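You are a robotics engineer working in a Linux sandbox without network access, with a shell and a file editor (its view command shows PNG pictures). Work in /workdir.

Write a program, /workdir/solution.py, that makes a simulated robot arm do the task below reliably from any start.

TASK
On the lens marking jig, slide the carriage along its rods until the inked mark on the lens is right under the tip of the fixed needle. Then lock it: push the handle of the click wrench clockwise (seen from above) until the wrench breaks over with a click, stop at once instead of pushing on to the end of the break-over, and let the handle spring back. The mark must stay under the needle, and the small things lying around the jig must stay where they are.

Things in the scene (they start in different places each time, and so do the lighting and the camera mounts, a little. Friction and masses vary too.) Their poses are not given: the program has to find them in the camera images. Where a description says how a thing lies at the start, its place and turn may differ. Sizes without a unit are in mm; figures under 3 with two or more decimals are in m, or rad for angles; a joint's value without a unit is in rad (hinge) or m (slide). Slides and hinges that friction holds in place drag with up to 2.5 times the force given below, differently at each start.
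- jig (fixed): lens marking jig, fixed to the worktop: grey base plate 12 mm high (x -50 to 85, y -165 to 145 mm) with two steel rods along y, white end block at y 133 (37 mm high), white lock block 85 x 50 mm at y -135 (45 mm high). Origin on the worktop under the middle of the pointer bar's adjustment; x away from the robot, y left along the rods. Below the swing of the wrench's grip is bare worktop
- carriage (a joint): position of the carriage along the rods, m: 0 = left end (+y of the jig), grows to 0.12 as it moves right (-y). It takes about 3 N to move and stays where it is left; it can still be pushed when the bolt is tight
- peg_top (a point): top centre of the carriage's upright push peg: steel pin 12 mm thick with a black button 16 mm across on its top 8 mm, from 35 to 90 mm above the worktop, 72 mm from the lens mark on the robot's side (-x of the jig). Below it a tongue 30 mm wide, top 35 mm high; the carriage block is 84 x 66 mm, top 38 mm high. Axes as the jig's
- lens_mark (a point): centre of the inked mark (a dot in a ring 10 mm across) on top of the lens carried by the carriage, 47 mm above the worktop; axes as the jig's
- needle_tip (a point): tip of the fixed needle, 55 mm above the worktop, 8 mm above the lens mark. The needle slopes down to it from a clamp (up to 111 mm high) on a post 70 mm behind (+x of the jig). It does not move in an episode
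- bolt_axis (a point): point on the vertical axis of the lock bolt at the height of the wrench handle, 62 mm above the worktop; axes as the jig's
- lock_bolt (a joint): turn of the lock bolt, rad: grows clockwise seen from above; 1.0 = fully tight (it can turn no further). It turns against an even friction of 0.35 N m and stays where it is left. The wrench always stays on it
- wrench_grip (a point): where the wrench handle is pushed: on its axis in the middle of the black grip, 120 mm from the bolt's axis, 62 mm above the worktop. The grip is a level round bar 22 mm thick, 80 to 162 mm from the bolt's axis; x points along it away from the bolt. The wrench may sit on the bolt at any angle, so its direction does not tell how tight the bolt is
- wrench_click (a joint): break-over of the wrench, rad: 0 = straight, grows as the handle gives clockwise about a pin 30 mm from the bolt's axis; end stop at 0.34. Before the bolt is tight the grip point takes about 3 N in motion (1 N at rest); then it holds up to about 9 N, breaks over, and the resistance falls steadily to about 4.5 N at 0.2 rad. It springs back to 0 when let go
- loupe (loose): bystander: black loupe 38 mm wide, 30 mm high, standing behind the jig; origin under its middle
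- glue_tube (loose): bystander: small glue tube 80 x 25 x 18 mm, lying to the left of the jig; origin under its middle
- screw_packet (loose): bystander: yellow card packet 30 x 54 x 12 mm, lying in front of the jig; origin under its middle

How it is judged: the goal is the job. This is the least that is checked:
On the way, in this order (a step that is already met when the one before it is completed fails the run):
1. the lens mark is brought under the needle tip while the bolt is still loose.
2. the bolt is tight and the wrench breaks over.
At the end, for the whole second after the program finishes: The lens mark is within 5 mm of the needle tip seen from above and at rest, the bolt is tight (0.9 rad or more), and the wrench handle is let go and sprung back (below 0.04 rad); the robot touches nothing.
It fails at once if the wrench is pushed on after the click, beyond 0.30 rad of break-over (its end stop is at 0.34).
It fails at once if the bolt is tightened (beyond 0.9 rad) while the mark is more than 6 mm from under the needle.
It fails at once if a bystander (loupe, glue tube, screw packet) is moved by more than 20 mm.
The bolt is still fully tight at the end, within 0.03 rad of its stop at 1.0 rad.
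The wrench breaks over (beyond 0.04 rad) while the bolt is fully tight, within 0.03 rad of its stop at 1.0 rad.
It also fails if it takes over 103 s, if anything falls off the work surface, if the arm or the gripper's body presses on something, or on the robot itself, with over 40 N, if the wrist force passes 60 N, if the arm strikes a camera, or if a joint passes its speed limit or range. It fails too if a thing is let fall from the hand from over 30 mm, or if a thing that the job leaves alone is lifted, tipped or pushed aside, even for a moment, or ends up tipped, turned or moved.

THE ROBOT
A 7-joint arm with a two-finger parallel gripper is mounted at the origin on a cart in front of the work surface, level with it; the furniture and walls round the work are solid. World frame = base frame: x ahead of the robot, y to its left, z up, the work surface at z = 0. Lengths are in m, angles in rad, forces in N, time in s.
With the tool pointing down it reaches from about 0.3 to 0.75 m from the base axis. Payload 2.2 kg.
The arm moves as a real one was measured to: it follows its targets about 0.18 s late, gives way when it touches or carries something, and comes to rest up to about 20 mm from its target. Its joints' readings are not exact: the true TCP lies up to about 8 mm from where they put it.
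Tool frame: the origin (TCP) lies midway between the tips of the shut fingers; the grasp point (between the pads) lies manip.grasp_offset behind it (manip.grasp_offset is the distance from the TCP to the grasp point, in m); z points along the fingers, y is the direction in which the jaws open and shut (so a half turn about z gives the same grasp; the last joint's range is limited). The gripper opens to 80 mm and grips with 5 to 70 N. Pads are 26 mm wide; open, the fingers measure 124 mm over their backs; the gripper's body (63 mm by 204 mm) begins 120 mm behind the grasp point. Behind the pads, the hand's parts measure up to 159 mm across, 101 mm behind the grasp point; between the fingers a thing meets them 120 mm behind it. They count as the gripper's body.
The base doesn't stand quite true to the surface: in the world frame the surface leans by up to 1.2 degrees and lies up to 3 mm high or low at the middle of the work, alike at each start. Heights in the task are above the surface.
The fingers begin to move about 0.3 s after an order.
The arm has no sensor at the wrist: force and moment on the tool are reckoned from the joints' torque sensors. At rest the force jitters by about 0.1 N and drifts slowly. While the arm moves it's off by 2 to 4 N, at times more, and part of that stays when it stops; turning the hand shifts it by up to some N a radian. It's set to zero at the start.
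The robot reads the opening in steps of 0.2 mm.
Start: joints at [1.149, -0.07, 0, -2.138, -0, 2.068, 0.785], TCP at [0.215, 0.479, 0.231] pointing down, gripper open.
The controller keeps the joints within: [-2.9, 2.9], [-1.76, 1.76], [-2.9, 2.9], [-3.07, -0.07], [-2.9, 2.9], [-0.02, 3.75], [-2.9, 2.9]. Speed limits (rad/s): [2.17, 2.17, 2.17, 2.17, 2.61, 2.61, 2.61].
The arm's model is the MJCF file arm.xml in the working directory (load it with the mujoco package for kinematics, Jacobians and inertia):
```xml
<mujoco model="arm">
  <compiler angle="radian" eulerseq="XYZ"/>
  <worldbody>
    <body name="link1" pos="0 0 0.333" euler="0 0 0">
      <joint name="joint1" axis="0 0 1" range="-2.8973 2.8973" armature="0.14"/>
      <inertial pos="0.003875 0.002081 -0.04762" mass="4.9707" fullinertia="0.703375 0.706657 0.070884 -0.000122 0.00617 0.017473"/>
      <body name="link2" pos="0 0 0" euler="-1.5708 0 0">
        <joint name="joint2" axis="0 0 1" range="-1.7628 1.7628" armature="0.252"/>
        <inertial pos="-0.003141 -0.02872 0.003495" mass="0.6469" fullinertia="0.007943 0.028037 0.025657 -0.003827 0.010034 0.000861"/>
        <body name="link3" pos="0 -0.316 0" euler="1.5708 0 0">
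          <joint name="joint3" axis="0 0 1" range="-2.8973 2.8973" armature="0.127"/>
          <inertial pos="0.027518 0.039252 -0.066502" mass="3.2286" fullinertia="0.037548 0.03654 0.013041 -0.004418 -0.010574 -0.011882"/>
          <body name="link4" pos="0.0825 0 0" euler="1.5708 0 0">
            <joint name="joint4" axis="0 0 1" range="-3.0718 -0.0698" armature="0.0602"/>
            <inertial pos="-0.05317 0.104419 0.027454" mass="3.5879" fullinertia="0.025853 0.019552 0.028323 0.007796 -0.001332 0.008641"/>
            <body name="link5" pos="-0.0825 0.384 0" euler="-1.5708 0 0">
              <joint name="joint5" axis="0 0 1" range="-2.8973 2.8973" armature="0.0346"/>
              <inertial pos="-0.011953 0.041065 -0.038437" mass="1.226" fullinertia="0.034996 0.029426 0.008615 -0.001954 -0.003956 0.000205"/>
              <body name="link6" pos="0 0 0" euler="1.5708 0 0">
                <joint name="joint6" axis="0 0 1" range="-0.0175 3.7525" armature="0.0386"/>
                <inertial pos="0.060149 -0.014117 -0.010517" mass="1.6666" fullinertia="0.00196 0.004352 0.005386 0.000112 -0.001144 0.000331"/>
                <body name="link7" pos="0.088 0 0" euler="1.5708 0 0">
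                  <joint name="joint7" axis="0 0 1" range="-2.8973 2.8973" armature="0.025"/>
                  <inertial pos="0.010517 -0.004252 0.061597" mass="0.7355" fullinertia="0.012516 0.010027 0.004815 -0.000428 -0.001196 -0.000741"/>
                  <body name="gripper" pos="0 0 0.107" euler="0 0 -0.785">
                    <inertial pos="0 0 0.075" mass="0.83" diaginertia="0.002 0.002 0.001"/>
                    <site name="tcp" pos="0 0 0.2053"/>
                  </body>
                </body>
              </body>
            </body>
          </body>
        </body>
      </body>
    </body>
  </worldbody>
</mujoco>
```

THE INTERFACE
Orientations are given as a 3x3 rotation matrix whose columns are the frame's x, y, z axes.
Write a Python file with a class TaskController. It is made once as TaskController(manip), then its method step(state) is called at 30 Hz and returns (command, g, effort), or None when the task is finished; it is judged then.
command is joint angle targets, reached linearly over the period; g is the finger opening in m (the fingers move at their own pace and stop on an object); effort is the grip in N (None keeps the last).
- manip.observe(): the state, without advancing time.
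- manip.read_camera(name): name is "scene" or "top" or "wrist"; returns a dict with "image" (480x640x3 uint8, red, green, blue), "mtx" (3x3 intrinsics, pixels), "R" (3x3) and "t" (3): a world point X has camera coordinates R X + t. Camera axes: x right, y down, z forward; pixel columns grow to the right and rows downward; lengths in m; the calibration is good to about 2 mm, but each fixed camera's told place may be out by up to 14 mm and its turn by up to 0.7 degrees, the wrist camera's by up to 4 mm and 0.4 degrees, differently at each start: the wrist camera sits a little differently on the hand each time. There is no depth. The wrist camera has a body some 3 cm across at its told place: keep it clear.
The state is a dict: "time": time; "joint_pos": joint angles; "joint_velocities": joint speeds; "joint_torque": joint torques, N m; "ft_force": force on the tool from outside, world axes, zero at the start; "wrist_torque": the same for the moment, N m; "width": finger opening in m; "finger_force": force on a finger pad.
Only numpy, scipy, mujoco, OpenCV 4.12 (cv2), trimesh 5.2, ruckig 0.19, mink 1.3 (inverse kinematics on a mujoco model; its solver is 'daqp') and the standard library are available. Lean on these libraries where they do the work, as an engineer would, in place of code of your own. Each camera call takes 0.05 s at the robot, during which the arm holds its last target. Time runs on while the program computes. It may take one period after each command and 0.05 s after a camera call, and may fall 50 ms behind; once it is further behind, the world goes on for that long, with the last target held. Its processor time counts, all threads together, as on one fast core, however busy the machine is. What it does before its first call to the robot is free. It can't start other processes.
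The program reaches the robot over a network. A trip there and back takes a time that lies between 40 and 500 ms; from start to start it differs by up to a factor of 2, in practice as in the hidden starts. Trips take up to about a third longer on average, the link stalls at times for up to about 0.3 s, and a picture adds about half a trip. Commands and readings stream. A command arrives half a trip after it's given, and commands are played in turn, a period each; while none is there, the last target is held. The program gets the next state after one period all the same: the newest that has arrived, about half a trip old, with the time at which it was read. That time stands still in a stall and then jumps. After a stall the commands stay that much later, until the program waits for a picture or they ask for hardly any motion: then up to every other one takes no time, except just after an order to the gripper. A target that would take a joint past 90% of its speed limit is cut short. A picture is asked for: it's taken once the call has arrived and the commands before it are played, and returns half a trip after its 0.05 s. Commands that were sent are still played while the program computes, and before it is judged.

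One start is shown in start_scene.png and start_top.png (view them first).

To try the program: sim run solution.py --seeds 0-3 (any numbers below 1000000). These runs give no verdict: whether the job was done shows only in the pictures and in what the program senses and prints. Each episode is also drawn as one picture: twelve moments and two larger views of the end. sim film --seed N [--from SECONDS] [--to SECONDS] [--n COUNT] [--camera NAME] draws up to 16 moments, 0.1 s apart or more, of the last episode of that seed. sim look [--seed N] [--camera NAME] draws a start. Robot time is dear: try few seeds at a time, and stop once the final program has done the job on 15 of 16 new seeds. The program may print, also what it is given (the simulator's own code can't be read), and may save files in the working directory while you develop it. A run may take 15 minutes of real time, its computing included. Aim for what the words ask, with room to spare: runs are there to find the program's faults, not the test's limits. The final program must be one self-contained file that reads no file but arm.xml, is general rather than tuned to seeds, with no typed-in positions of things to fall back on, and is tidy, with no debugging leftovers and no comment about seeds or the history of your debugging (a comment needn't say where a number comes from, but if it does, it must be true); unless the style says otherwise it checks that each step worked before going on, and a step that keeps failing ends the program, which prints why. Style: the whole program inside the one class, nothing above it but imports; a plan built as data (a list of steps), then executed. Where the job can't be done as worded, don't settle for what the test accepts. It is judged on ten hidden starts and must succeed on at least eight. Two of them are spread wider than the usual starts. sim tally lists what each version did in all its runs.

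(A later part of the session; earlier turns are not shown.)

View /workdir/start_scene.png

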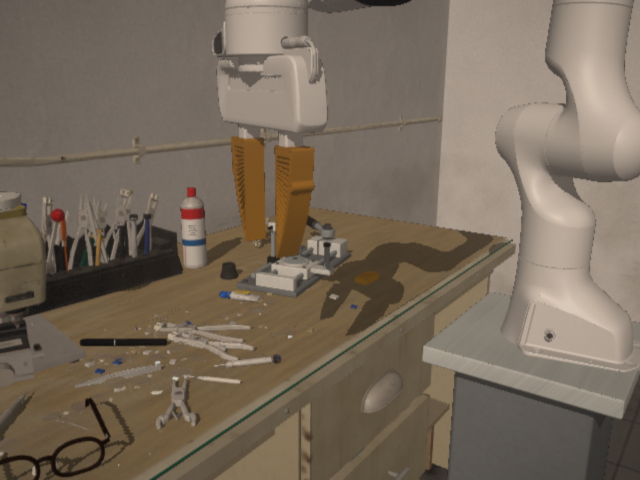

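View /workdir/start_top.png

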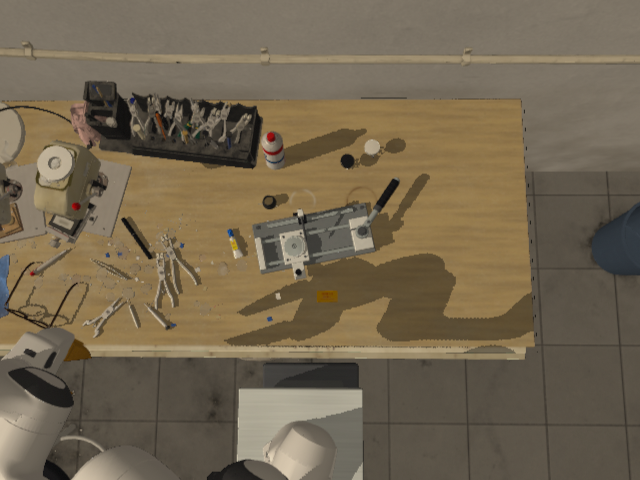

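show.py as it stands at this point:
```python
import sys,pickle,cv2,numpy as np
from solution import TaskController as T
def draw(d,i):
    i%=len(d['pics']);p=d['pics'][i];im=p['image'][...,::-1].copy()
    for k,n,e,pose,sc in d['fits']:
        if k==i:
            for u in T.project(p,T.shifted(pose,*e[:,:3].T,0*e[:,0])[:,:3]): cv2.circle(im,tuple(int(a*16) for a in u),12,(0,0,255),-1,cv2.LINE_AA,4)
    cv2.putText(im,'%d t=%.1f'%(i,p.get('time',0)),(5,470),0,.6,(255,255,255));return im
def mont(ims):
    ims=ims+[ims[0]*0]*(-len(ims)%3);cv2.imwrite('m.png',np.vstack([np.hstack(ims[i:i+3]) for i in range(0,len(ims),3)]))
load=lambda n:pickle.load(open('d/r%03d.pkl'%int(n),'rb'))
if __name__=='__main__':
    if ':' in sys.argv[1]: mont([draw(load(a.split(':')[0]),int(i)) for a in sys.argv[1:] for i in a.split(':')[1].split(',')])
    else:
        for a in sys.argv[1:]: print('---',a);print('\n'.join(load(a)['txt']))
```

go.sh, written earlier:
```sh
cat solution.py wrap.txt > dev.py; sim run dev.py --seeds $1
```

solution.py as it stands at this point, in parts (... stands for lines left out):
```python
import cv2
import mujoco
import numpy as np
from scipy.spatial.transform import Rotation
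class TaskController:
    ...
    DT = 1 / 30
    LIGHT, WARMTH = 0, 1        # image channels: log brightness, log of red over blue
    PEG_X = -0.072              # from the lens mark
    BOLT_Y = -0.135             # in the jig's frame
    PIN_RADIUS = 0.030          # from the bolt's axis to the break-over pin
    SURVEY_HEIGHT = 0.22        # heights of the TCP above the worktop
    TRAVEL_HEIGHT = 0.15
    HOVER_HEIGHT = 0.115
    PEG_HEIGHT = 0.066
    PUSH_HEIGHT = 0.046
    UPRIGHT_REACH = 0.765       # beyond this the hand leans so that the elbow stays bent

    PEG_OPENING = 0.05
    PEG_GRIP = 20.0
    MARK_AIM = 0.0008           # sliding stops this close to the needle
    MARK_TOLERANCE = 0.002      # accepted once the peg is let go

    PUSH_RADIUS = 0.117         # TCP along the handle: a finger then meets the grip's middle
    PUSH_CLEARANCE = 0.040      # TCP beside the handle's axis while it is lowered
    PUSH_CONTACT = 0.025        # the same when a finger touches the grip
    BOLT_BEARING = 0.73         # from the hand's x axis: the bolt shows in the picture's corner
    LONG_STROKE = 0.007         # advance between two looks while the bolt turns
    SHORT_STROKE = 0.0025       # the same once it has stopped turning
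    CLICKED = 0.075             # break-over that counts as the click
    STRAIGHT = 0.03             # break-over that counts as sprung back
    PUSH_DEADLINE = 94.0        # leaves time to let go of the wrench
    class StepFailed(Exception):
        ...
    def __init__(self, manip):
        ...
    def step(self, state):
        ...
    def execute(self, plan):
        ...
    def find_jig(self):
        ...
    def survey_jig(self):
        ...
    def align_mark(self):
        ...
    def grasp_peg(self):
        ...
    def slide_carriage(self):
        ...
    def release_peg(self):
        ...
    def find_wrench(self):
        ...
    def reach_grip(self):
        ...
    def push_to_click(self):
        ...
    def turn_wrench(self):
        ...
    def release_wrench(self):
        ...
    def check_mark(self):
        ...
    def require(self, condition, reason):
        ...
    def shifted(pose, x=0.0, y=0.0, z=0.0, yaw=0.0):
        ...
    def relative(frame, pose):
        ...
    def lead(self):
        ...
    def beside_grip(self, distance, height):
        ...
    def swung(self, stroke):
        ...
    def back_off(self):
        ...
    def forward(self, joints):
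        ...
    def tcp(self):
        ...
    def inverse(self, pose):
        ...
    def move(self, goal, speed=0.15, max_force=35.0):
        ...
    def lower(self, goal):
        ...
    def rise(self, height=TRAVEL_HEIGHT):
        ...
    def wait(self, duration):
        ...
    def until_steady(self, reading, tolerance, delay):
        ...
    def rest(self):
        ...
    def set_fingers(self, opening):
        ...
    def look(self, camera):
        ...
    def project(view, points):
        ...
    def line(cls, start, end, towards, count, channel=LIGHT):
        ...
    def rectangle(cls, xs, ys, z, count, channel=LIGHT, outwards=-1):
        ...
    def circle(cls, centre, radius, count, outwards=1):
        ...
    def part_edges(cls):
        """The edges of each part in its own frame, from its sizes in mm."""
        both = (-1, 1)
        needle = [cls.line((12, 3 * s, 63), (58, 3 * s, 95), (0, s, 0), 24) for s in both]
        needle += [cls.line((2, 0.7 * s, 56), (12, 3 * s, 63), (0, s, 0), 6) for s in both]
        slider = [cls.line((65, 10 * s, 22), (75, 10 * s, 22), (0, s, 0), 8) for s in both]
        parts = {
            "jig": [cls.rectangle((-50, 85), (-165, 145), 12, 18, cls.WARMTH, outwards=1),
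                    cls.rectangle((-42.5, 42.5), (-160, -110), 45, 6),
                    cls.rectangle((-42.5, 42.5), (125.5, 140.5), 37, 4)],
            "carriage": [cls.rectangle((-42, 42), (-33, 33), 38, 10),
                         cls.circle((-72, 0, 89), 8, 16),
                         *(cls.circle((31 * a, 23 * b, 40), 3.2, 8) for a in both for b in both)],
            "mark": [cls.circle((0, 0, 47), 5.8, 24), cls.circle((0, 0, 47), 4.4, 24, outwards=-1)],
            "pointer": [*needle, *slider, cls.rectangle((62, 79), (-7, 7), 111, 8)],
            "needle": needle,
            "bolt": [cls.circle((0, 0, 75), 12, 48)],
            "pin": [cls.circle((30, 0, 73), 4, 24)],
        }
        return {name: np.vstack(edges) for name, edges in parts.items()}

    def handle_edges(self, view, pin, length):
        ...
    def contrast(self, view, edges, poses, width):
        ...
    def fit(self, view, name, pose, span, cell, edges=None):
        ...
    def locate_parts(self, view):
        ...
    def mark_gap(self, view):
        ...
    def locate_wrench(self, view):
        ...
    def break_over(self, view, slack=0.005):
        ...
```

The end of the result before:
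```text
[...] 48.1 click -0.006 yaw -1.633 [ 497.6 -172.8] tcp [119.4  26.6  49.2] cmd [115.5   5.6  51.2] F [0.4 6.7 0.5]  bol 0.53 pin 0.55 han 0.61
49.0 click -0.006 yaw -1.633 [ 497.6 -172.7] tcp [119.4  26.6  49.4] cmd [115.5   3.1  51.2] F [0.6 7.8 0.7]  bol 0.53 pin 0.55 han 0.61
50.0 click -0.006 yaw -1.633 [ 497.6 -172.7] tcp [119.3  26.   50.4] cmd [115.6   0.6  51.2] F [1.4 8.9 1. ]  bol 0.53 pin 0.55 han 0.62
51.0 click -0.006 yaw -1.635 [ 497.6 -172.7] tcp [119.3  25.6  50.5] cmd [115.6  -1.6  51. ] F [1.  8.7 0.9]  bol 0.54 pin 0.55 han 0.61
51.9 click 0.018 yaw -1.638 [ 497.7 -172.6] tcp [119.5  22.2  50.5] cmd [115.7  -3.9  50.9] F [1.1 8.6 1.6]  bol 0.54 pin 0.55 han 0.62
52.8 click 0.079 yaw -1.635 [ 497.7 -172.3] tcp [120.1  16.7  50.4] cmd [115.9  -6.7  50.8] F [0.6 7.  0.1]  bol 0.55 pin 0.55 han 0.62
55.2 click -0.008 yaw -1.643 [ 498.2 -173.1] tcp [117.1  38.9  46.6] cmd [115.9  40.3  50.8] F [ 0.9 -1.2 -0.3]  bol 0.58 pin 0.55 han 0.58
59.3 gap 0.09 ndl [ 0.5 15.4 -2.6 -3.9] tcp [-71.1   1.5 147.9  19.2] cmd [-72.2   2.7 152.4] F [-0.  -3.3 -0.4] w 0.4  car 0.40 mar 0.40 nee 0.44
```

```bash
cd /workdir; cat > cal.py <<'E'
from show import *
class M:
    def read_camera(s,n): return s.p
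    def observe(s): return {}
m=M();c=T(m);S=[]
for n in (3,4,5,6):
    d=load(n);idx=[(k,p) for k,nm,e,p,sc in d['fits'] if nm=='pin']
    for k,p in idx[:3]+idx[4:-8:4]+idx[-1:]:
        m.p=d['pics'][k];S.append((c.look(''),p))
for zb in (72,73,74,75,76,77):
  for zp in (70,71,72,73,74,75):
    c.edges['bolt']=c.circle((0,0,zb),12,48);c.edges['pin']=c.circle((30,0,zp),4,24);r=[]
    for v,p in S: c.wrench=p.copy();r.append(c.break_over(v))
    print(zb,zp,'%.3f %.4f |'%(np.mean(r),np.std(r)),end=' ')
  print()
E
python cal.py
for s in $(seq 100 147); do sim look --seed $s --camera top; done | cut -d' ' -f2 > looks.txt
python - <<'E'
from show import *
cam=pickle.load(open('d/p0.pkl','rb'))['top']
class M:
    def read_camera(s,n): return cam
    def observe(s): return {}
c=T(M());ims=[];J=[]
c.require=lambda ok,r:J.append(float(r[-5:-1]))
for f in open('looks.txt').read().split():
    im=cv2.imread(f);cam['image']=im[...,::-1].copy();list(c.find_jig());e=c.edges['jig'][:72]
    for u in T.project(cam,T.shifted(c.jig,*e[:,:3].T,0*e[:,0])[:,:3]): im[int(u[1]),int(u[0])]=(0,0,255)
    ims.append(im[130:320,200:470])
print(min(J),max(J))
cv2.imwrite('m.png',np.vstack([np.hstack(ims[i:i+6]) for i in range(0,48,6)]))
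E
```

View /workdir/m.png

```text
72 70 0.007 0.0056 | 72 71 0.022 0.0069 | 72 72 0.037 0.0103 | 72 73 0.053 0.0139 | 72 74 0.067 0.0177 | 72 75 0.082 0.0214 | 
73 70 -0.002 0.0058 | 73 71 0.013 0.0057 | 73 72 0.028 0.0083 | 73 73 0.044 0.0118 | 73 74 0.058 0.0158 | 73 75 0.073 0.0193 | 
74 70 -0.013 0.0061 | 74 71 0.003 0.0048 | 74 72 0.018 0.0064 | 74 73 0.034 0.0101 | 74 74 0.049 0.0135 | 74 75 0.063 0.0173 | 
75 70 -0.022 0.0085 | 75 71 -0.007 0.0055 | 75 72 0.009 0.0054 | 75 73 0.024 0.0080 | 75 74 0.039 0.0116 | 75 75 0.054 0.0153 | 
76 70 -0.033 0.0097 | 76 71 -0.017 0.0069 | 76 72 -0.002 0.0051 | 76 73 0.013 0.0065 | 76 74 0.029 0.0099 | 76 75 0.044 0.0136 | 
77 70 -0.044 0.0127 | 77 71 -0.028 0.0090 | 77 72 -0.012 0.0061 | 77 73 0.004 0.0055 | 77 74 0.019 0.0079 | 77 75 0.034 0.0113 | 
0.71 0.85
```

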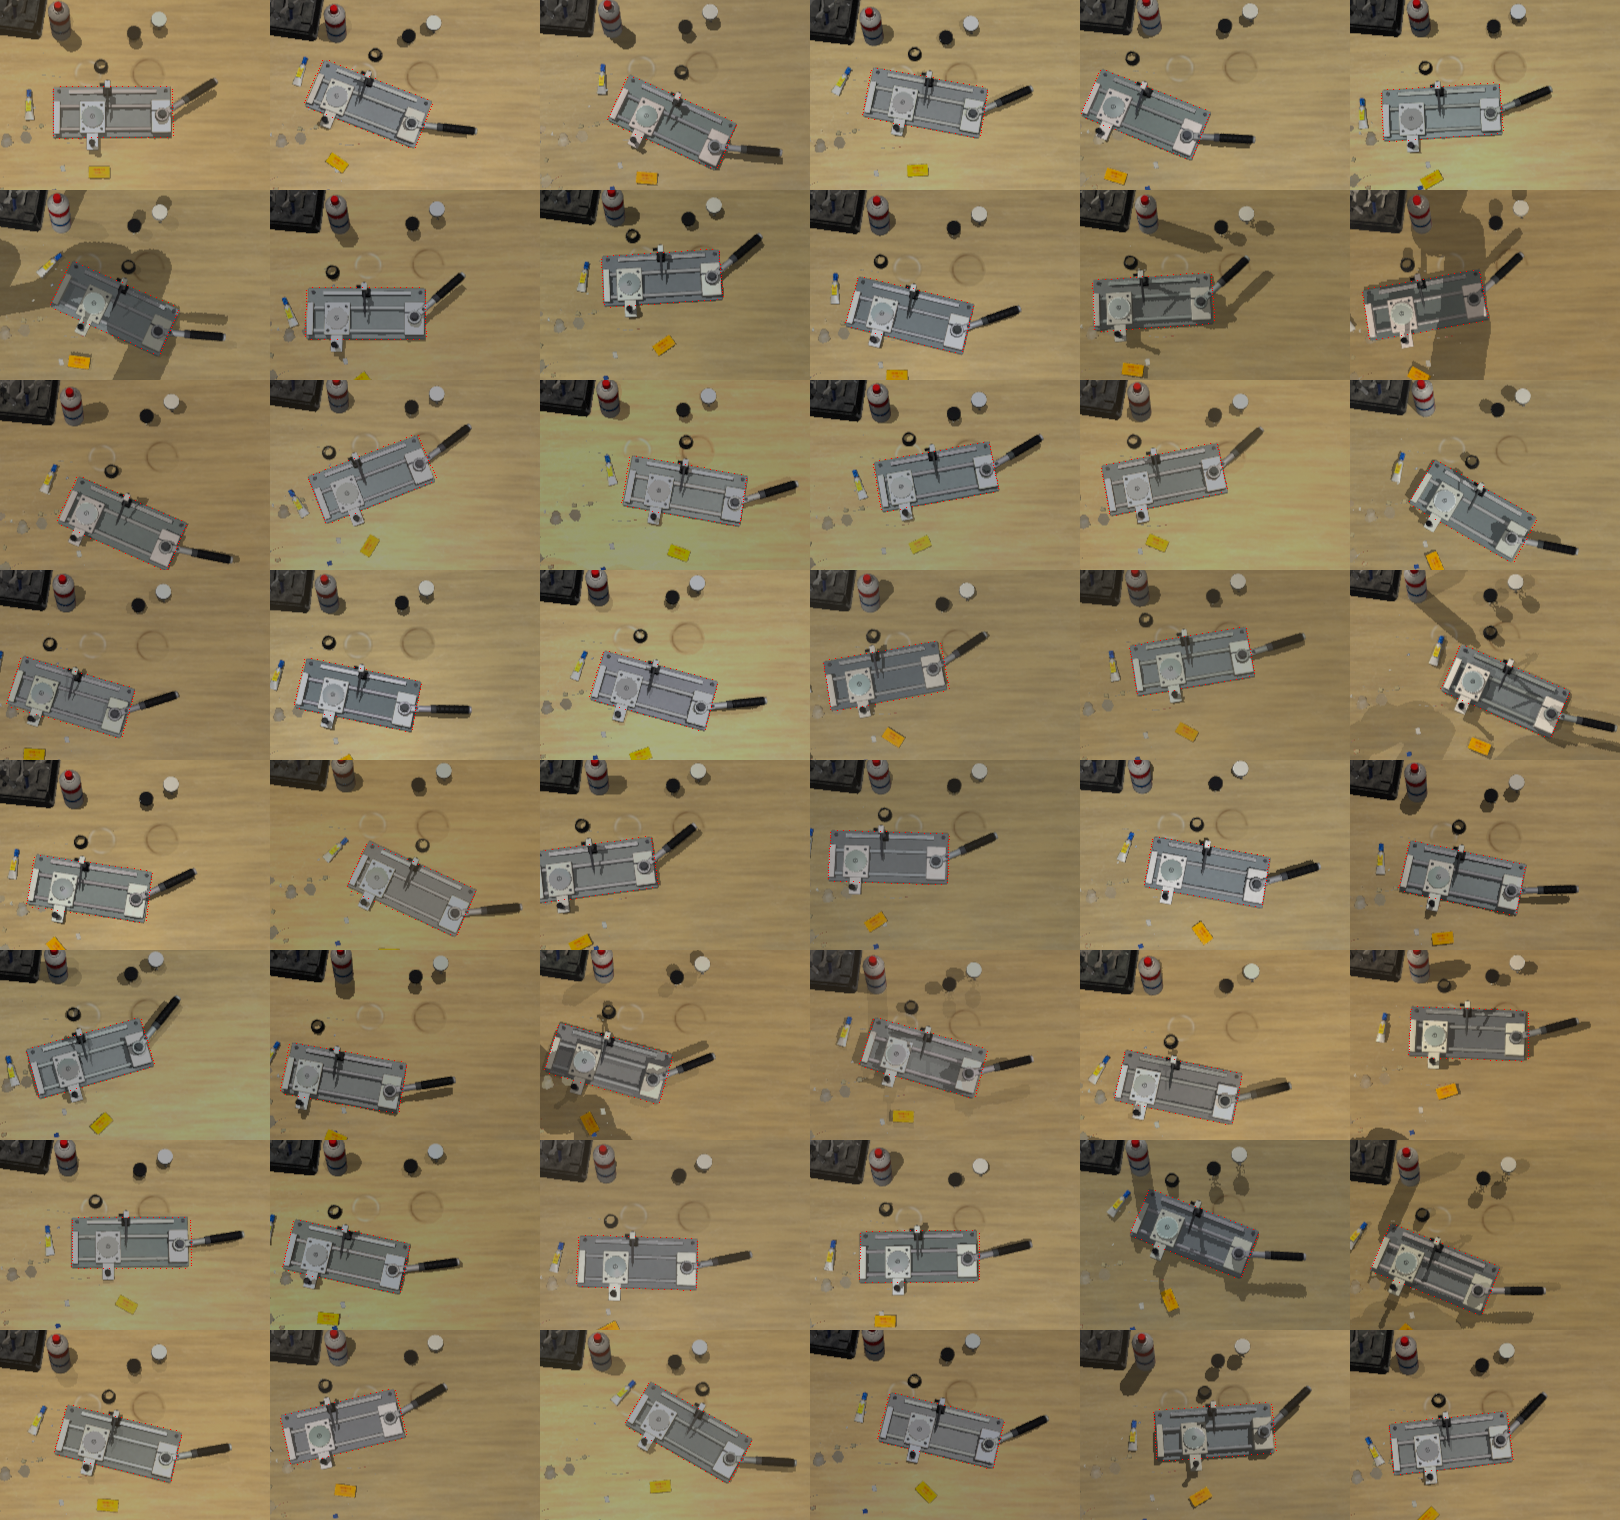

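```bash
cd /workdir; sed -i 's/(0, 0, 75), 12/(0, 0, 74), 12/; s/(30, 0, 73), 4/(30, 0, 71), 4/; s/PUSH_RADIUS = 0.117/PUSH_RADIUS = 0.114/' solution.py; sh go.sh 108,111,123,130; python show.py 7 8 9 10 | cut -c1-190
```

```text
seed 108: ran (60.55 s, 0.28 s of it while the program computed)
  peaks (forces smoothed over 0.04 s; joint_speed as a share of its limit): {'wrist_N': 9.21, 'joint_speed': 0.53}
  printed:
    Click: 0.09 rad of break-over after a turn of 0.63 rad.
    The mark is 0.2 mm from under the needle.
    Done.
    d/r009.pkl
seed 111: ran (55.41 s, 0.36 s of it while the program computed)
  peaks (forces smoothed over 0.04 s; joint_speed as a share of its limit): {'wrist_N': 9.44, 'joint_speed': 0.56}
  printed:
    Click: 0.08 rad of break-over after a turn of 0.53 rad.
    The mark is 0.5 mm from under the needle.
    Done.
    d/r008.pkl
seed 123: ran (46.52 s, 0.35 s of it while the program computed)
  peaks (forces smoothed over 0.04 s; joint_speed as a share of its limit): {'wrist_N': 8.87, 'joint_speed': 0.56}
  printed:
    Click: 0.08 rad of break-over after a turn of 0.48 rad.
    The mark is 0.3 mm from under the needle.
    Done.
    d/r007.pkl
seed 130: ran (60.49 s, 0.33 s of it while the program computed)
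  peaks (forces smoothed over 0.04 s; joint_speed as a share of its limit): {'wrist_N': 9.17, 'joint_speed': 0.54}
  printed:
    Click: 0.10 rad of break-over after a turn of 0.80 rad.
    The mark is 0.2 mm from under the needle.
    Done.
    d/r010.pkl
seed 108 drawn, picture: /workdir/pics/film_11_108.png
seed 111 drawn, picture: /workdir/pics/film_11_111.png
seed 123 drawn, picture: /workdir/pics/film_11_123.png
seed 130 drawn, picture: /workdir/pics/film_11_130.png
4 run
--- 7
4.3 jig [ 490. -133.    0. -384.] [ 485.6 -158.8    2.8 -381.2] [ 0.1 78.5  0.   0. ] [-0.  10.4  0.   0. ]  jig 0.27 car 0.40 poi 0.33
6.5 gap -69.97 ndl [-0.5 13.9 -2.4 -0.8] tcp [-72.9  -8.4 114.1  16.5] cmd [-71.5  -5.4 117.4] F [ 2.4 -1.8 -0.7] w 49.9  car 0.51 mar 0.53 nee 0.46
9.7 gap -66.84 ndl [-1.1 15.  -1.9 -0.8] tcp [-72.9   0.1  66.2  16.6] cmd [-71.6   2.   68.8] F [ 2.9 -2.3 -1.5] w 12.3  car 0.47 mar 0.61 nee 0.48
12.5 gap -13.72 ndl [-2.  15.6 -0.9 -0.8] tcp [-72.9   0.1  65.9  -7. ] cmd [-70.7  -7.4  67.8] F [1.  2.6 3.8] w 12.3  car 0.44 mar 0.61 nee 0.63
14.1 gap -0.53 ndl [-2.3 15.7 -0.9 -1.6] tcp [-72.9   0.1  66.1  -6.5] cmd [-70.4  -6.7  67.8] F [1.  1.2 3.5] w 12.3  car 0.46 mar 0.57 nee 0.63
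16.0 gap -0.53 ndl [-2.4 15.8 -1.1 -0.8] tcp [-73.1   0.1  65.7  -7.1] cmd [-72.7   0.1  68. ] F [ 3.1 -3.  -1.9] w 49.9  car 0.52 mar 0.57 nee 0.64
19.3 click -0.007 yaw -1.770 [ 429.8 -279.7] tcp [ 50.2 -11.6 164.2] cmd [ 50.6 -12.5 170. ] F [ 1.8  2.  -1.2]  bol 0.47 wre 0.59 bol 0.47 pin 0.47 han 0.62
22.1 click 0.001 yaw -1.765 [ 428.  -279.9] tcp [108.5  36.1 111.2] cmd [113.7  41.1 115. ] F [ 1.6  0.4 -0.7]  bol 0.52 pin 0.53 han 0.64
24.3 click 0.012 yaw -1.763 [ 428.1 -278.3] tcp [112.1  39.5  46.8] cmd [115.6  39.9  49.8] F [0.8 0.7 0.1]  bol 0.52 pin 0.56 han 0.66
25.6 click -0.000 yaw -1.763 [ 428.1 -277.9] tcp [117.3  29.9  42.7] cmd [116.   25.   49.8] F [ 0.9  2.5 -0.3]  bol 0.51 pin 0.57 han 0.67
26.5 click -0.002 yaw -1.763 [ 428.  -277.8] tcp [117.7  28.9  44.4] cmd [116.1  18.1  49.8] F [ 0.9  3.8 -0.8]  bol 0.52 pin 0.57 han 0.67
27.5 click -0.002 yaw -1.763 [ 427.9 -277.7] tcp [118.4  27.9  46.2] cmd [116.2  11.2  49.8] F [ 1.5  6.9 -1.1]  bol 0.53 pin 0.57 han 0.67
28.5 click -0.006 yaw -1.806 [ 428.  -277.5] tcp [117.9  27.3  46.5] cmd [115.9   9.3  49.8] F [ 0.8  7.9 -2.5]  bol 0.54 pin 0.57 han 0.67
29.5 click -0.007 yaw -1.863 [ 428.1 -277.1] tcp [117.9  27.2  46.8] cmd [116.1   8.9  49.8] F [ 0.2  7.3 -0.7]  bol 0.56 pin 0.55 han 0.67
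30.4 click -0.007 yaw -1.920 [ 428. -277.] tcp [117.8  27.1  46.9] cmd [115.8   8.5  49.8] F [ 0.6  8.2 -2.1]  bol 0.56 pin 0.56 han 0.67
31.4 click -0.005 yaw -1.974 [ 428.  -276.8] tcp [117.9  26.8  47.2] cmd [115.8   7.8  49.8] F [ 0.9  8.1 -0.4]  bol 0.56 pin 0.58 han 0.68
32.4 click -0.005 yaw -2.036 [ 428.1 -276.6] tcp [117.7  27.1  47.3] cmd [115.8   8.   49.8] F [ 1.5  7.9 -0.9]  bol 0.55 pin 0.57 han 0.68
33.4 click -0.007 yaw -2.092 [ 428.2 -276.3] tcp [117.6  27.1  47.8] cmd [115.8   7.6  49.8] F [ 1.3  8.3 -0.9]  bol 0.55 pin 0.56 han 0.68
34.4 click -0.007 yaw -2.149 [ 428.2 -276.1] tcp [117.5  26.8  47.9] cmd [115.8   7.2  49.8] F [1.  8.3 0.1]  bol 0.55 pin 0.58 han 0.68
35.4 click 0.002 yaw -2.198 [ 428.2 -275.9] tcp [117.5  25.8  48.5] cmd [115.8   6.   49.8] F [0.3 8.3 0.3]  bol 0.54 pin 0.54 han 0.66
36.4 click -0.007 yaw -2.239 [ 428.3 -275.7] tcp [117.5  26.8  49.6] cmd [115.9   3.9  49.8] F [-0.6 10.2 -0.5]  bol 0.55 pin 0.54 han 0.66
37.3 click 0.001 yaw -2.239 [ 428.3 -275.6] tcp [117.7  24.9  51.4] cmd [116.1  -3.1  49.8] F [ 0.3 11.1 -0.8]  bol 0.55 pin 0.54 han 0.66
38.2 click 0.022 yaw -2.241 [ 428.4 -275.5] tcp [117.8  22.2  51.4] cmd [116.2  -5.3  49.4] F [ 1.3  9.8 -0.6]  bol 0.55 pin 0.54 han 0.66
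39.1 click 0.077 yaw -2.239 [ 428.5 -275.4] tcp [118.2  16.9  51.2] cmd [116.3  -8.1  49. ] F [0.8 9.  1.7]  bol 0.56 pin 0.53 han 0.66
41.2 click -0.009 yaw -2.247 [ 428.4 -276.4] tcp [115.9  39.4  44.9] cmd [112.8  40.3  49. ] F [-0.4  2.3 -0.1]  bol 0.59 pin 0.55 han 0.66
45.0 gap -0.35 ndl [-1.3 13.3 -2.6 -3.9] tcp [-71.7   0.6 146.9  20. ] cmd [-73.    2.3 151.5] F [ 2.7 -3.7  0.1] w 0.4  car 0.47 mar 0.45 nee 0.47
--- 8
4.3 jig [517.   56.    0.  174.5] [524.6  64.1  -3.  176.6] [ 0.3 52.4  0.   0. ] [-0.  -6.5  0.   0. ]  jig 0.23 car 0.36 poi 0.29
7.0 gap -60.25 ndl [ 0.9 -2.7 -0.2  0. ] tcp [-74.4  -8.2 111.9  15.5] cmd [-72.6  -5.1 115.2] F [-0.8 -2.3  1.8] w 49.9  car 0.45 mar 0.49 nee 0.48
10.8 gap -58.50 ndl [ 1.  -1.6  0.7  6.3] tcp [-74.    1.8  65.9  12. ] cmd [-71.9   1.1  68.3] F [-1.4 -1.4  0.6] w 12.3  car 0.38 mar 0.55 nee 0.52
13.8 gap -14.24 ndl [-0.3 -1.2  1.1  3.9] tcp [-73.8   1.7  65.6  -9.1] cmd [-70.9  -7.8  67.9] F [-7.4  2.2  7.3] w 12.3  car 0.37 mar 0.55 nee 0.56
15.7 gap -0.79 ndl [-0.9 -1.1  1.1  5.5] tcp [-73.8   1.9  65.7 -11. ] cmd [-70.4  -7.   67.9] F [-2.3  2.3  4.7] w 12.3  car 0.39 mar 0.51 nee 0.60
18.0 gap -0.73 ndl [-0.9 -0.9  1.1  2.3] tcp [-73.9   1.5  65.7  -7.6] cmd [-73.8   1.4  67.9] F [-1.  -1.6 -0.3] w 49.9  car 0.41 mar 0.50 nee 0.54
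21.7 click 0.005 yaw -0.812 [541.9 -67.2] tcp [ 42.4 -31.7 164.1] cmd [ 41.8 -32.3 170. ] F [ 0.7 -2.5  0.3]  bol 0.42 wre 0.52 bol 0.42 pin 0.43 han 0.54
25.2 click -0.001 yaw -0.820 [543.1 -68. ] tcp [112.8  38.5 109.9] cmd [112.3  40.6 115. ] F [-1.8  0.2  1.3]  bol 0.51 pin 0.50 han 0.62
27.8 click 0.013 yaw -0.810 [542.4 -66.8] tcp [111.5  34.8  47. ] cmd [115.7  38.5  51.1] F [-0.4  0.9  1.8]  bol 0.50 pin 0.54 han 0.66
29.3 click -0.006 yaw -0.815 [542.1 -66.9] tcp [117.1  27.8  45.7] cmd [115.7  24.4  51.1] F [-0.8  2.2  2.1]  bol 0.48 pin 0.54 han 0.66
30.5 click -0.006 yaw -0.815 [542.1 -67. ] tcp [117.3  27.3  45.7] cmd [115.7  17.5  51.1] F [-1.8  4.5  2.1]  bol 0.48 pin 0.54 han 0.66
31.7 click 0.001 yaw -0.815 [541.8 -67. ] tcp [117.5  26.3  45.8] cmd [115.8  10.7  51.1] F [-1.6  6.1  1.3]  bol 0.49 pin 0.55 han 0.66
32.9 click -0.005 yaw -0.879 [541.8 -66.8] tcp [116.6  26.3  45.9] cmd [115.6  11.1  51.1] F [-3.1  6.7  1.3]  bol 0.51 pin 0.54 han 0.66
34.1 click -0.002 yaw -0.936 [541.6 -66.7] tcp [116.5  26.2  46. ] cmd [115.3  10.7  51.1] F [-1.9  7.   0.7]  bol 0.51 pin 0.54 han 0.66
35.3 click -0.002 yaw -0.993 [541.4 -66.6] tcp [116.5  26.2  46.2] cmd [115.1  10.3  51.1] F [-1.6  6.3 -0.1]  bol 0.51 pin 0.54 han 0.66
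36.5 click -0.001 yaw -1.049 [541.2 -66.5] tcp [116.5  26.2  46.3] cmd [114.9   9.9  51.1] F [-1.7  6.4  1.2]  bol 0.51 pin 0.54 han 0.66
37.7 click -0.005 yaw -1.106 [541.  -66.3] tcp [116.6  26.1  46.5] cmd [114.8   9.5  51.1] F [-2.   6.4  0. ]  bol 0.51 pin 0.54 han 0.66
38.9 click -0.005 yaw -1.163 [540.9 -66.2] tcp [116.5  26.1  46.6] cmd [114.7   9.1  51.1] F [-1.2  5.5  0.2]  bol 0.51 pin 0.54 han 0.66
40.2 click -0.005 yaw -1.224 [540.8 -66. ] tcp [116.4  26.6  46.7] cmd [114.5   9.2  51.1] F [0.3 6.2 0. ]  bol 0.52 pin 0.54 han 0.66
41.4 click -0.007 yaw -1.281 [540.6 -65.9] tcp [116.3  26.6  46.9] cmd [114.4   8.8  51.1] F [0.1 7.1 0.6]  bol 0.52 pin 0.54 han 0.66
42.6 click -0.006 yaw -1.335 [540.5 -65.7] tcp [116.4  26.9  47.3] cmd [114.3   8.1  51.1] F [-0.2  7.   1.2]  bol 0.52 pin 0.55 han 0.66
43.8 click -0.005 yaw -1.335 [540.3 -65.7] tcp [117.6  26.2  49.1] cmd [114.4   1.2  51.1] F [-0.7  8.2  0.2]  bol 0.52 pin 0.55 han 0.66
44.9 click -0.004 yaw -1.335 [540.3 -65.7] tcp [117.5  25.9  49.2] cmd [114.4  -1.3  51.1] F [-0.1  8.9  0.2]  bol 0.52 pin 0.55 han 0.66
46.0 click 0.018 yaw -1.338 [540.3 -65.5] tcp [117.9  22.5  49.2] cmd [114.6  -3.5  51.1] F [ 1.1  8.9 -1.1]  bol 0.52 pin 0.56 han 0.65
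47.1 click 0.078 yaw -1.338 [540.3 -65.4] tcp [118.2  16.2  49.2] cmd [114.7  -6.1  51.1] F [0.4 7.5 1.7]  bol 0.53 pin 0.55 han 0.65
49.7 click -0.011 yaw -1.345 [541.  -66.1] tcp [113.6  39.   47. ] cmd [112.9  40.4  51.1] F [ 0.  -1.   0.4]  bol 0.56 pin 0.55 han 0.66
53.8 gap -0.48 ndl [-0.2 -3.4 -0.4 -3.1] tcp [-71.5   1.5 147.   21.4] cmd [-72.6   2.4 151.5] F [-0.1 -3.   0.2] w 0.4  car 0.41 mar 0.40 nee 0.37
--- 9
4.9 jig [571.  -55.    0.   69.8] [574.2 -56.   -5.6  86.6] [ 0.1 75.6  0.   0. ] [ 0.  -7.5  0.   0. ]  jig 0.25 car 0.26 poi 0.33
7.7 gap -85.50 ndl [ 1.3 -4.6 -1.9 -1.6] tcp [-74.9  -7.4 113.5  17.6] cmd [-73.2  -5.1 116.9] F [ 2.6 -2.2  0.7] w 49.9  car 0.39 mar 0.46 nee 0.28
11.4 gap -84.37 ndl [ 2.  -4.1 -0.9  7.8] tcp [-74.4   1.1  65.7   8.4] cmd [-72.2   1.3  68.5] F [ 0.1 -1.9  0.5] w 12.3  car 0.37 mar 0.53 nee 0.42
15.1 gap -16.96 ndl [ 0.3 -2.6 -0.8  5.5] tcp [-74.1   0.9  66.1 -12.6] cmd [-71.1  -9.1  68.3] F [ 2.1  0.4 -0.1] w 12.3  car 0.34 mar 0.53 nee 0.52
17.1 gap -0.52 ndl [ 0.  -2.2 -0.2  4.7] tcp [-73.9   0.8  65.6 -12.3] cmd [-70.7  -8.4  67.7] F [1.9 1.5 0.8] w 12.3  car 0.37 mar 0.49 nee 0.58
19.5 gap -0.40 ndl [ 0.  -1.9  0.2  0.8] tcp [-73.9   0.4  65.2  -8.2] cmd [-73.9   0.3  67.4] F [ 1.9 -2.   0.1] w 49.9  car 0.40 mar 0.49 nee 0.57
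23.4 click 0.001 yaw -0.829 [ 581.7 -187.9] tcp [ 38.9 -36.7 164.3] cmd [ 38.3 -37.1 170. ] F [ 2.5  0.3 -1.6]  bol 0.43 wre 0.48 bol 0.43 pin 0.41 han 0.46
27.2 click 0.001 yaw -0.834 [ 584.6 -190.8] tcp [109.6  38.5 110. ] cmd [109.7  40.4 115. ] F [-1.  -1.2 -1.2]  bol 0.51 pin 0.45 han 0.54
30.1 click 0.009 yaw -0.831 [ 584.  -189.3] tcp [108.   36.   47.4] cmd [115.6  39.1  51. ] F [ 1.1 -0.8 -0.4]  bol 0.52 pin 0.51 han 0.55
31.7 click 0.000 yaw -0.831 [ 583.6 -189.5] tcp [113.6  30.2  48. ] cmd [116.3  24.6  51. ] F [-0.2  2.6  0.5]  bol 0.51 pin 0.51 han 0.57
33.0 click 0.002 yaw -0.829 [ 583.4 -189.6] tcp [114.6  29.6  47.9] cmd [116.4  17.5  51. ] F [-0.9  4.1  0.8]  bol 0.51 pin 0.51 han 0.57
34.2 click -0.001 yaw -0.875 [ 583.4 -189.5] tcp [115.2  29.2  47.8] cmd [115.9  15.8  51. ] F [-1.5  2.   1.5]  bol 0.52 pin 0.51 han 0.57
35.4 click -0.004 yaw -0.939 [ 583.4 -189.4] tcp [114.7  29.2  47.9] cmd [115.2  16.2  51. ] F [-1.6  3.5  2.3]  bol 0.55 pin 0.51 han 0.58
36.6 click 0.000 yaw -0.988 [ 583.1 -189.3] tcp [115.1  28.5  48.1] cmd [114.8  15.   51. ] F [-1.7  3.7  0.9]  bol 0.54 pin 0.51 han 0.57
37.9 click 0.001 yaw -1.047 [ 582.9 -189.2] tcp [114.9  28.8  48.2] cmd [114.3  14.9  51. ] F [-2.2  4.6  0.7]  bol 0.54 pin 0.51 han 0.57
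39.1 click -0.001 yaw -1.104 [ 582.8 -189.2] tcp [114.8  28.8  48.3] cmd [113.8  14.5  51. ] F [-0.7  5.5  1.3]  bol 0.54 pin 0.51 han 0.57
40.3 click -0.001 yaw -1.166 [ 582.5 -189. ] tcp [114.7  29.4  48.5] cmd [113.3  14.6  51. ] F [-0.5  5.1  1.9]  bol 0.56 pin 0.50 han 0.58
41.5 click -0.001 yaw -1.220 [ 582.3 -188.8] tcp [114.7  29.   48.6] cmd [113.   13.9  51. ] F [-0.1  4.2  1.3]  bol 0.56 pin 0.50 han 0.58
42.7 click 0.000 yaw -1.274 [ 582.2 -188.7] tcp [114.7  28.6  48.8] cmd [112.7  13.   51. ] F [0.6 5.2 1.2]  bol 0.56 pin 0.49 han 0.58
43.9 click -0.002 yaw -1.328 [ 582.  -188.5] tcp [114.8  28.2  48.9] cmd [112.4  12.2  51. ] F [0.7 5.4 2.9]  bol 0.56 pin 0.51 han 0.57
45.2 click -0.001 yaw -1.395 [ 581.8 -188.3] tcp [114.5  29.3  49. ] cmd [112.   12.9  51. ] F [1.7 5.  0.9]  bol 0.56 pin 0.53 han 0.57
46.4 click 0.005 yaw -1.449 [ 581.6 -188. ] tcp [114.6  28.9  49.2] cmd [111.8  12.1  51. ] F [1.2 4.8 1.1]  bol 0.56 pin 0.51 han 0.57
47.6 click 0.004 yaw -1.462 [ 581.4 -187.9] tcp [115.5  29.5  49.4] cmd [111.9   6.8  51. ] F [ 1.6  7.6 -0.2]  bol 0.55 pin 0.53 han 0.57
48.8 click 0.004 yaw -1.462 [ 581.4 -187.9] tcp [115.5  29.5  49.5] cmd [111.9   4.3  51. ] F [ 2.4  8.  -0.5]  bol 0.56 pin 0.53 han 0.57
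49.9 click 0.005 yaw -1.462 [ 581.4 -187.9] tcp [115.5  29.3  49.6] cmd [111.9   1.8  51. ] F [ 2.   9.  -0.2]  bol 0.56 pin 0.53 han 0.57
51.0 click 0.026 yaw -1.462 [ 581.4 -187.8] tcp [115.9  26.1  49.7] cmd [112.   -0.7  51. ] F [2.2 8.  0.1]  bol 0.56 pin 0.48 han 0.57
52.1 click 0.085 yaw -1.459 [ 581.4 -187.7] tcp [116.2  20.   49.6] cmd [112.   -3.5  51. ] F [1.5 8.1 0.4]  bol 0.57 pin 0.53 han 0.57
54.7 click -0.008 yaw -1.477 [ 581.9 -188.2] tcp [112.7  40.4  46.8] cmd [112.8  41.5  51. ] F [ 0.7  0.4 -1.1]  bol 0.61 pin 0.52 han 0.57
59.0 gap -0.21 ndl [ 0.  -4.7 -2.1 -3.1] tcp [-70.3   2.2 147.1  20.3] cmd [-72.1   2.7 152.2] F [ 1.3 -1.7 -1.7] w 0.4  car 0.37 mar 0.38 nee 0.41
--- 10
4.3 jig [505.    5.    0.  244.3] [511.8 -15.4  -2.8 275.9] [ 0.4 52.8  0.   0. ] [-0.   1.4  0.   0. ]  jig 0.25 car 0.35 poi 0.39
6.8 gap -52.75 ndl [ 1.   5.4 -3.2 -0.8] tcp [-75.1  -7.5 115.  -11. ] cmd [-72.5  -5.3 118.2] F [-1.6 -0.2  1.2] w 49.9  car 0.43 mar 0.48 nee 0.52
10.3 gap -49.14 ndl [ 1.8  6.7 -1.1  7.8] tcp [-75.2   4.7  64.2   2.2] cmd [-72.6   2.8  67.1] F [-4.7  1.9  5.1] w 12.3  car 0.39 mar 0.56 nee 0.55
13.0 gap -13.00 ndl [ 0.5  7.3 -1.3  6.2] tcp [-74.9   4.7  64.6 -11.9] cmd [-71.5  -5.9  67.3] F [-2.7  4.2  1.7] w 12.3  car 0.36 mar 0.56 nee 0.60
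14.8 gap -0.92 ndl [ 0.1  7.5 -0.9  7.8] tcp [-74.9   4.7  64.3 -13.8] cmd [-71.3  -5.7  66.9] F [-3.   4.5  1.9] w 12.3  car 0.38 mar 0.53 nee 0.59
16.0 gap -0.84 ndl [ 0.1  7.6 -0.9  6.2] tcp [-74.8   4.6  64.3 -12.2] cmd [-71.2  -6.6  66.9] F [-2.8  4.7  1.8] w 12.3  car 0.38 mar 0.53 nee 0.59
17.5 gap -0.07 ndl [ 0.1  7.6 -0.9  4.7] tcp [-75.    4.6  64.3 -10.5] cmd [-71.3  -6.6  66.9] F [-2.8  4.6  1.8] w 12.3  car 0.37 mar 0.53 nee 0.61
19.7 gap 0.06 ndl [ 0.1  7.8 -0.8 -0. ] tcp [-74.9   4.2  64.1  -5.5] cmd [-74.9   4.   66.7] F [-2.8  1.2  1.3] w 49.9  car 0.43 mar 0.53 nee 0.60
23.4 click -0.001 yaw -0.670 [ 541.9 -144.4] tcp [ 41.1 -32.9 164. ] cmd [ 40.5 -33.9 170. ] F [-2.  -1.4  0.6]  bol 0.50 wre 0.60 bol 0.50 pin 0.49 han 0.64
26.9 click -0.006 yaw -0.681 [ 546.7 -140.8] tcp [111.8  33.4 109.9] cmd [112.1  35.3 115. ] F [-1.2  1.8 -0.1]  bol 0.55 pin 0.57 han 0.68
29.6 click 0.010 yaw -0.670 [ 546.4 -139.6] tcp [109.   32.7  47.4] cmd [115.4  38.1  51.1] F [-0.7  3.9  1.9]  bol 0.56 pin 0.55 han 0.73
31.0 click -0.004 yaw -0.673 [ 546.1 -140.2] tcp [113.1  25.1  47.6] cmd [115.5  24.   51.1] F [-1.1  4.   2.1]  bol 0.54 pin 0.57 han 0.72
32.2 click -0.004 yaw -0.673 [ 546.  -140.4] tcp [113.6  24.7  47.6] cmd [115.4  17.2  51.1] F [-1.7  6.1  2.9]  bol 0.53 pin 0.56 han 0.73
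33.3 click -0.005 yaw -0.673 [ 545.9 -140.6] tcp [113.8  24.5  47.4] cmd [115.4  10.4  51.1] F [-1.7  7.5  4. ]  bol 0.54 pin 0.57 han 0.73
34.5 click -0.005 yaw -0.691 [ 545.8 -140.7] tcp [113.7  24.1  47.5] cmd [115.4   5.6  51.1] F [-2.8 10.   3.2]  bol 0.55 pin 0.56 han 0.73
35.7 click -0.001 yaw -0.747 [ 545.6 -140.6] tcp [113.9  23.4  47.9] cmd [115.4   5.2  51.1] F [-2.2  9.6  2. ]  bol 0.57 pin 0.56 han 0.73
36.8 click -0.006 yaw -0.807 [ 545.4 -140.6] tcp [113.9  23.6  48. ] cmd [115.4   5.3  51.1] F [-2.   8.4  3.1]  bol 0.60 pin 0.56 han 0.73
37.9 click -0.001 yaw -0.861 [ 545.2 -140.9] tcp [113.9  23.5  48.1] cmd [115.4   4.8  51.1] F [-1.9  8.6  2. ]  bol 0.58 pin 0.56 han 0.73
39.0 click -0.002 yaw -0.915 [ 545.  -140.9] tcp [114.   23.2  48.3] cmd [115.4   4.2  51.1] F [-3.1  8.7  2.4]  bol 0.56 pin 0.56 han 0.73
40.1 click -0.005 yaw -0.974 [ 544.9 -141. ] tcp [113.9  23.5  48.4] cmd [115.3   4.2  51.1] F [-3.1  8.2  2.5]  bol 0.56 pin 0.56 han 0.73
41.4 click -0.005 yaw -1.033 [ 544.7 -141.1] tcp [113.8  23.8  48.5] cmd [115.3   4.2  51.1] F [-3.6  9.2  3.4]  bol 0.56 pin 0.56 han 0.73
42.5 click -0.004 yaw -1.087 [ 544.5 -141.2] tcp [113.8  23.6  48.6] cmd [115.3   3.6  51.1] F [-3.2  8.1  2.7]  bol 0.56 pin 0.56 han 0.72
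43.6 click -0.006 yaw -1.144 [ 544.3 -141.2] tcp [113.8  23.7  48.8] cmd [115.4   3.4  51.1] F [-2.3  9.1  2.3]  bol 0.56 pin 0.56 han 0.71
44.6 click -0.005 yaw -1.198 [ 544.  -141.3] tcp [113.8  23.5  48.9] cmd [115.4   2.9  51.1] F [-3.4  7.8  2.1]  bol 0.57 pin 0.59 han 0.69
45.8 click -0.002 yaw -1.254 [ 543.8 -141.3] tcp [113.8  23.6  49. ] cmd [115.5   2.6  51.1] F [-3.3  7.9  2.3]  bol 0.57 pin 0.57 han 0.68
46.9 click -0.009 yaw -1.311 [ 543.6 -141.3] tcp [113.8  23.6  49.2] cmd [115.6   2.4  51.1] F [-2.   8.2  1.7]  bol 0.56 pin 0.56 han 0.68
48.0 click -0.004 yaw -1.365 [ 543.4 -141.3] tcp [113.8  23.4  49.3] cmd [115.8   1.9  51.1] F [-1.6  6.6  4. ]  bol 0.57 pin 0.57 han 0.69
49.2 click -0.004 yaw -1.424 [ 543.1 -141.2] tcp [113.8  23.8  49.4] cmd [116.    2.   51.1] F [-3.   6.4  1.9]  bol 0.57 pin 0.58 han 0.69
50.3 click -0.004 yaw -1.468 [ 542.9 -141.2] tcp [114.3  23.9  50. ] cmd [116.1   0.3  51.1] F [-2.1  7.7  2.6]  bol 0.57 pin 0.58 han 0.69
51.4 click 0.033 yaw -1.468 [ 542.7 -141.2] tcp [115.4  19.   50.1] cmd [116.1  -6.5  51.1] F [-2.4  8.1  2.1]  bol 0.57 pin 0.58 han 0.68
52.5 click 0.095 yaw -1.468 [ 542.7 -141. ] tcp [115.6  13.9  50.1] cmd [116.3  -9.   51.1] F [-1.5  7.6  2.5]  bol 0.57 pin 0.57 han 0.68
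54.9 click -0.006 yaw -1.479 [ 543.3 -141.7] tcp [112.  40.  47.] cmd [112.8  40.6  51.1] F [ 0.2 -0.3  0.7]  bol 0.61 pin 0.58 han 0.70
59.0 gap 0.25 ndl [-0.2  4.8 -3.9 -3.1] tcp [-70.6   2.8 149.   17.1] cmd [-71.5   3.  153.2] F [-1.9 -0.   0.7] w 0.4  car 0.39 mar 0.41 nee 0.42
```

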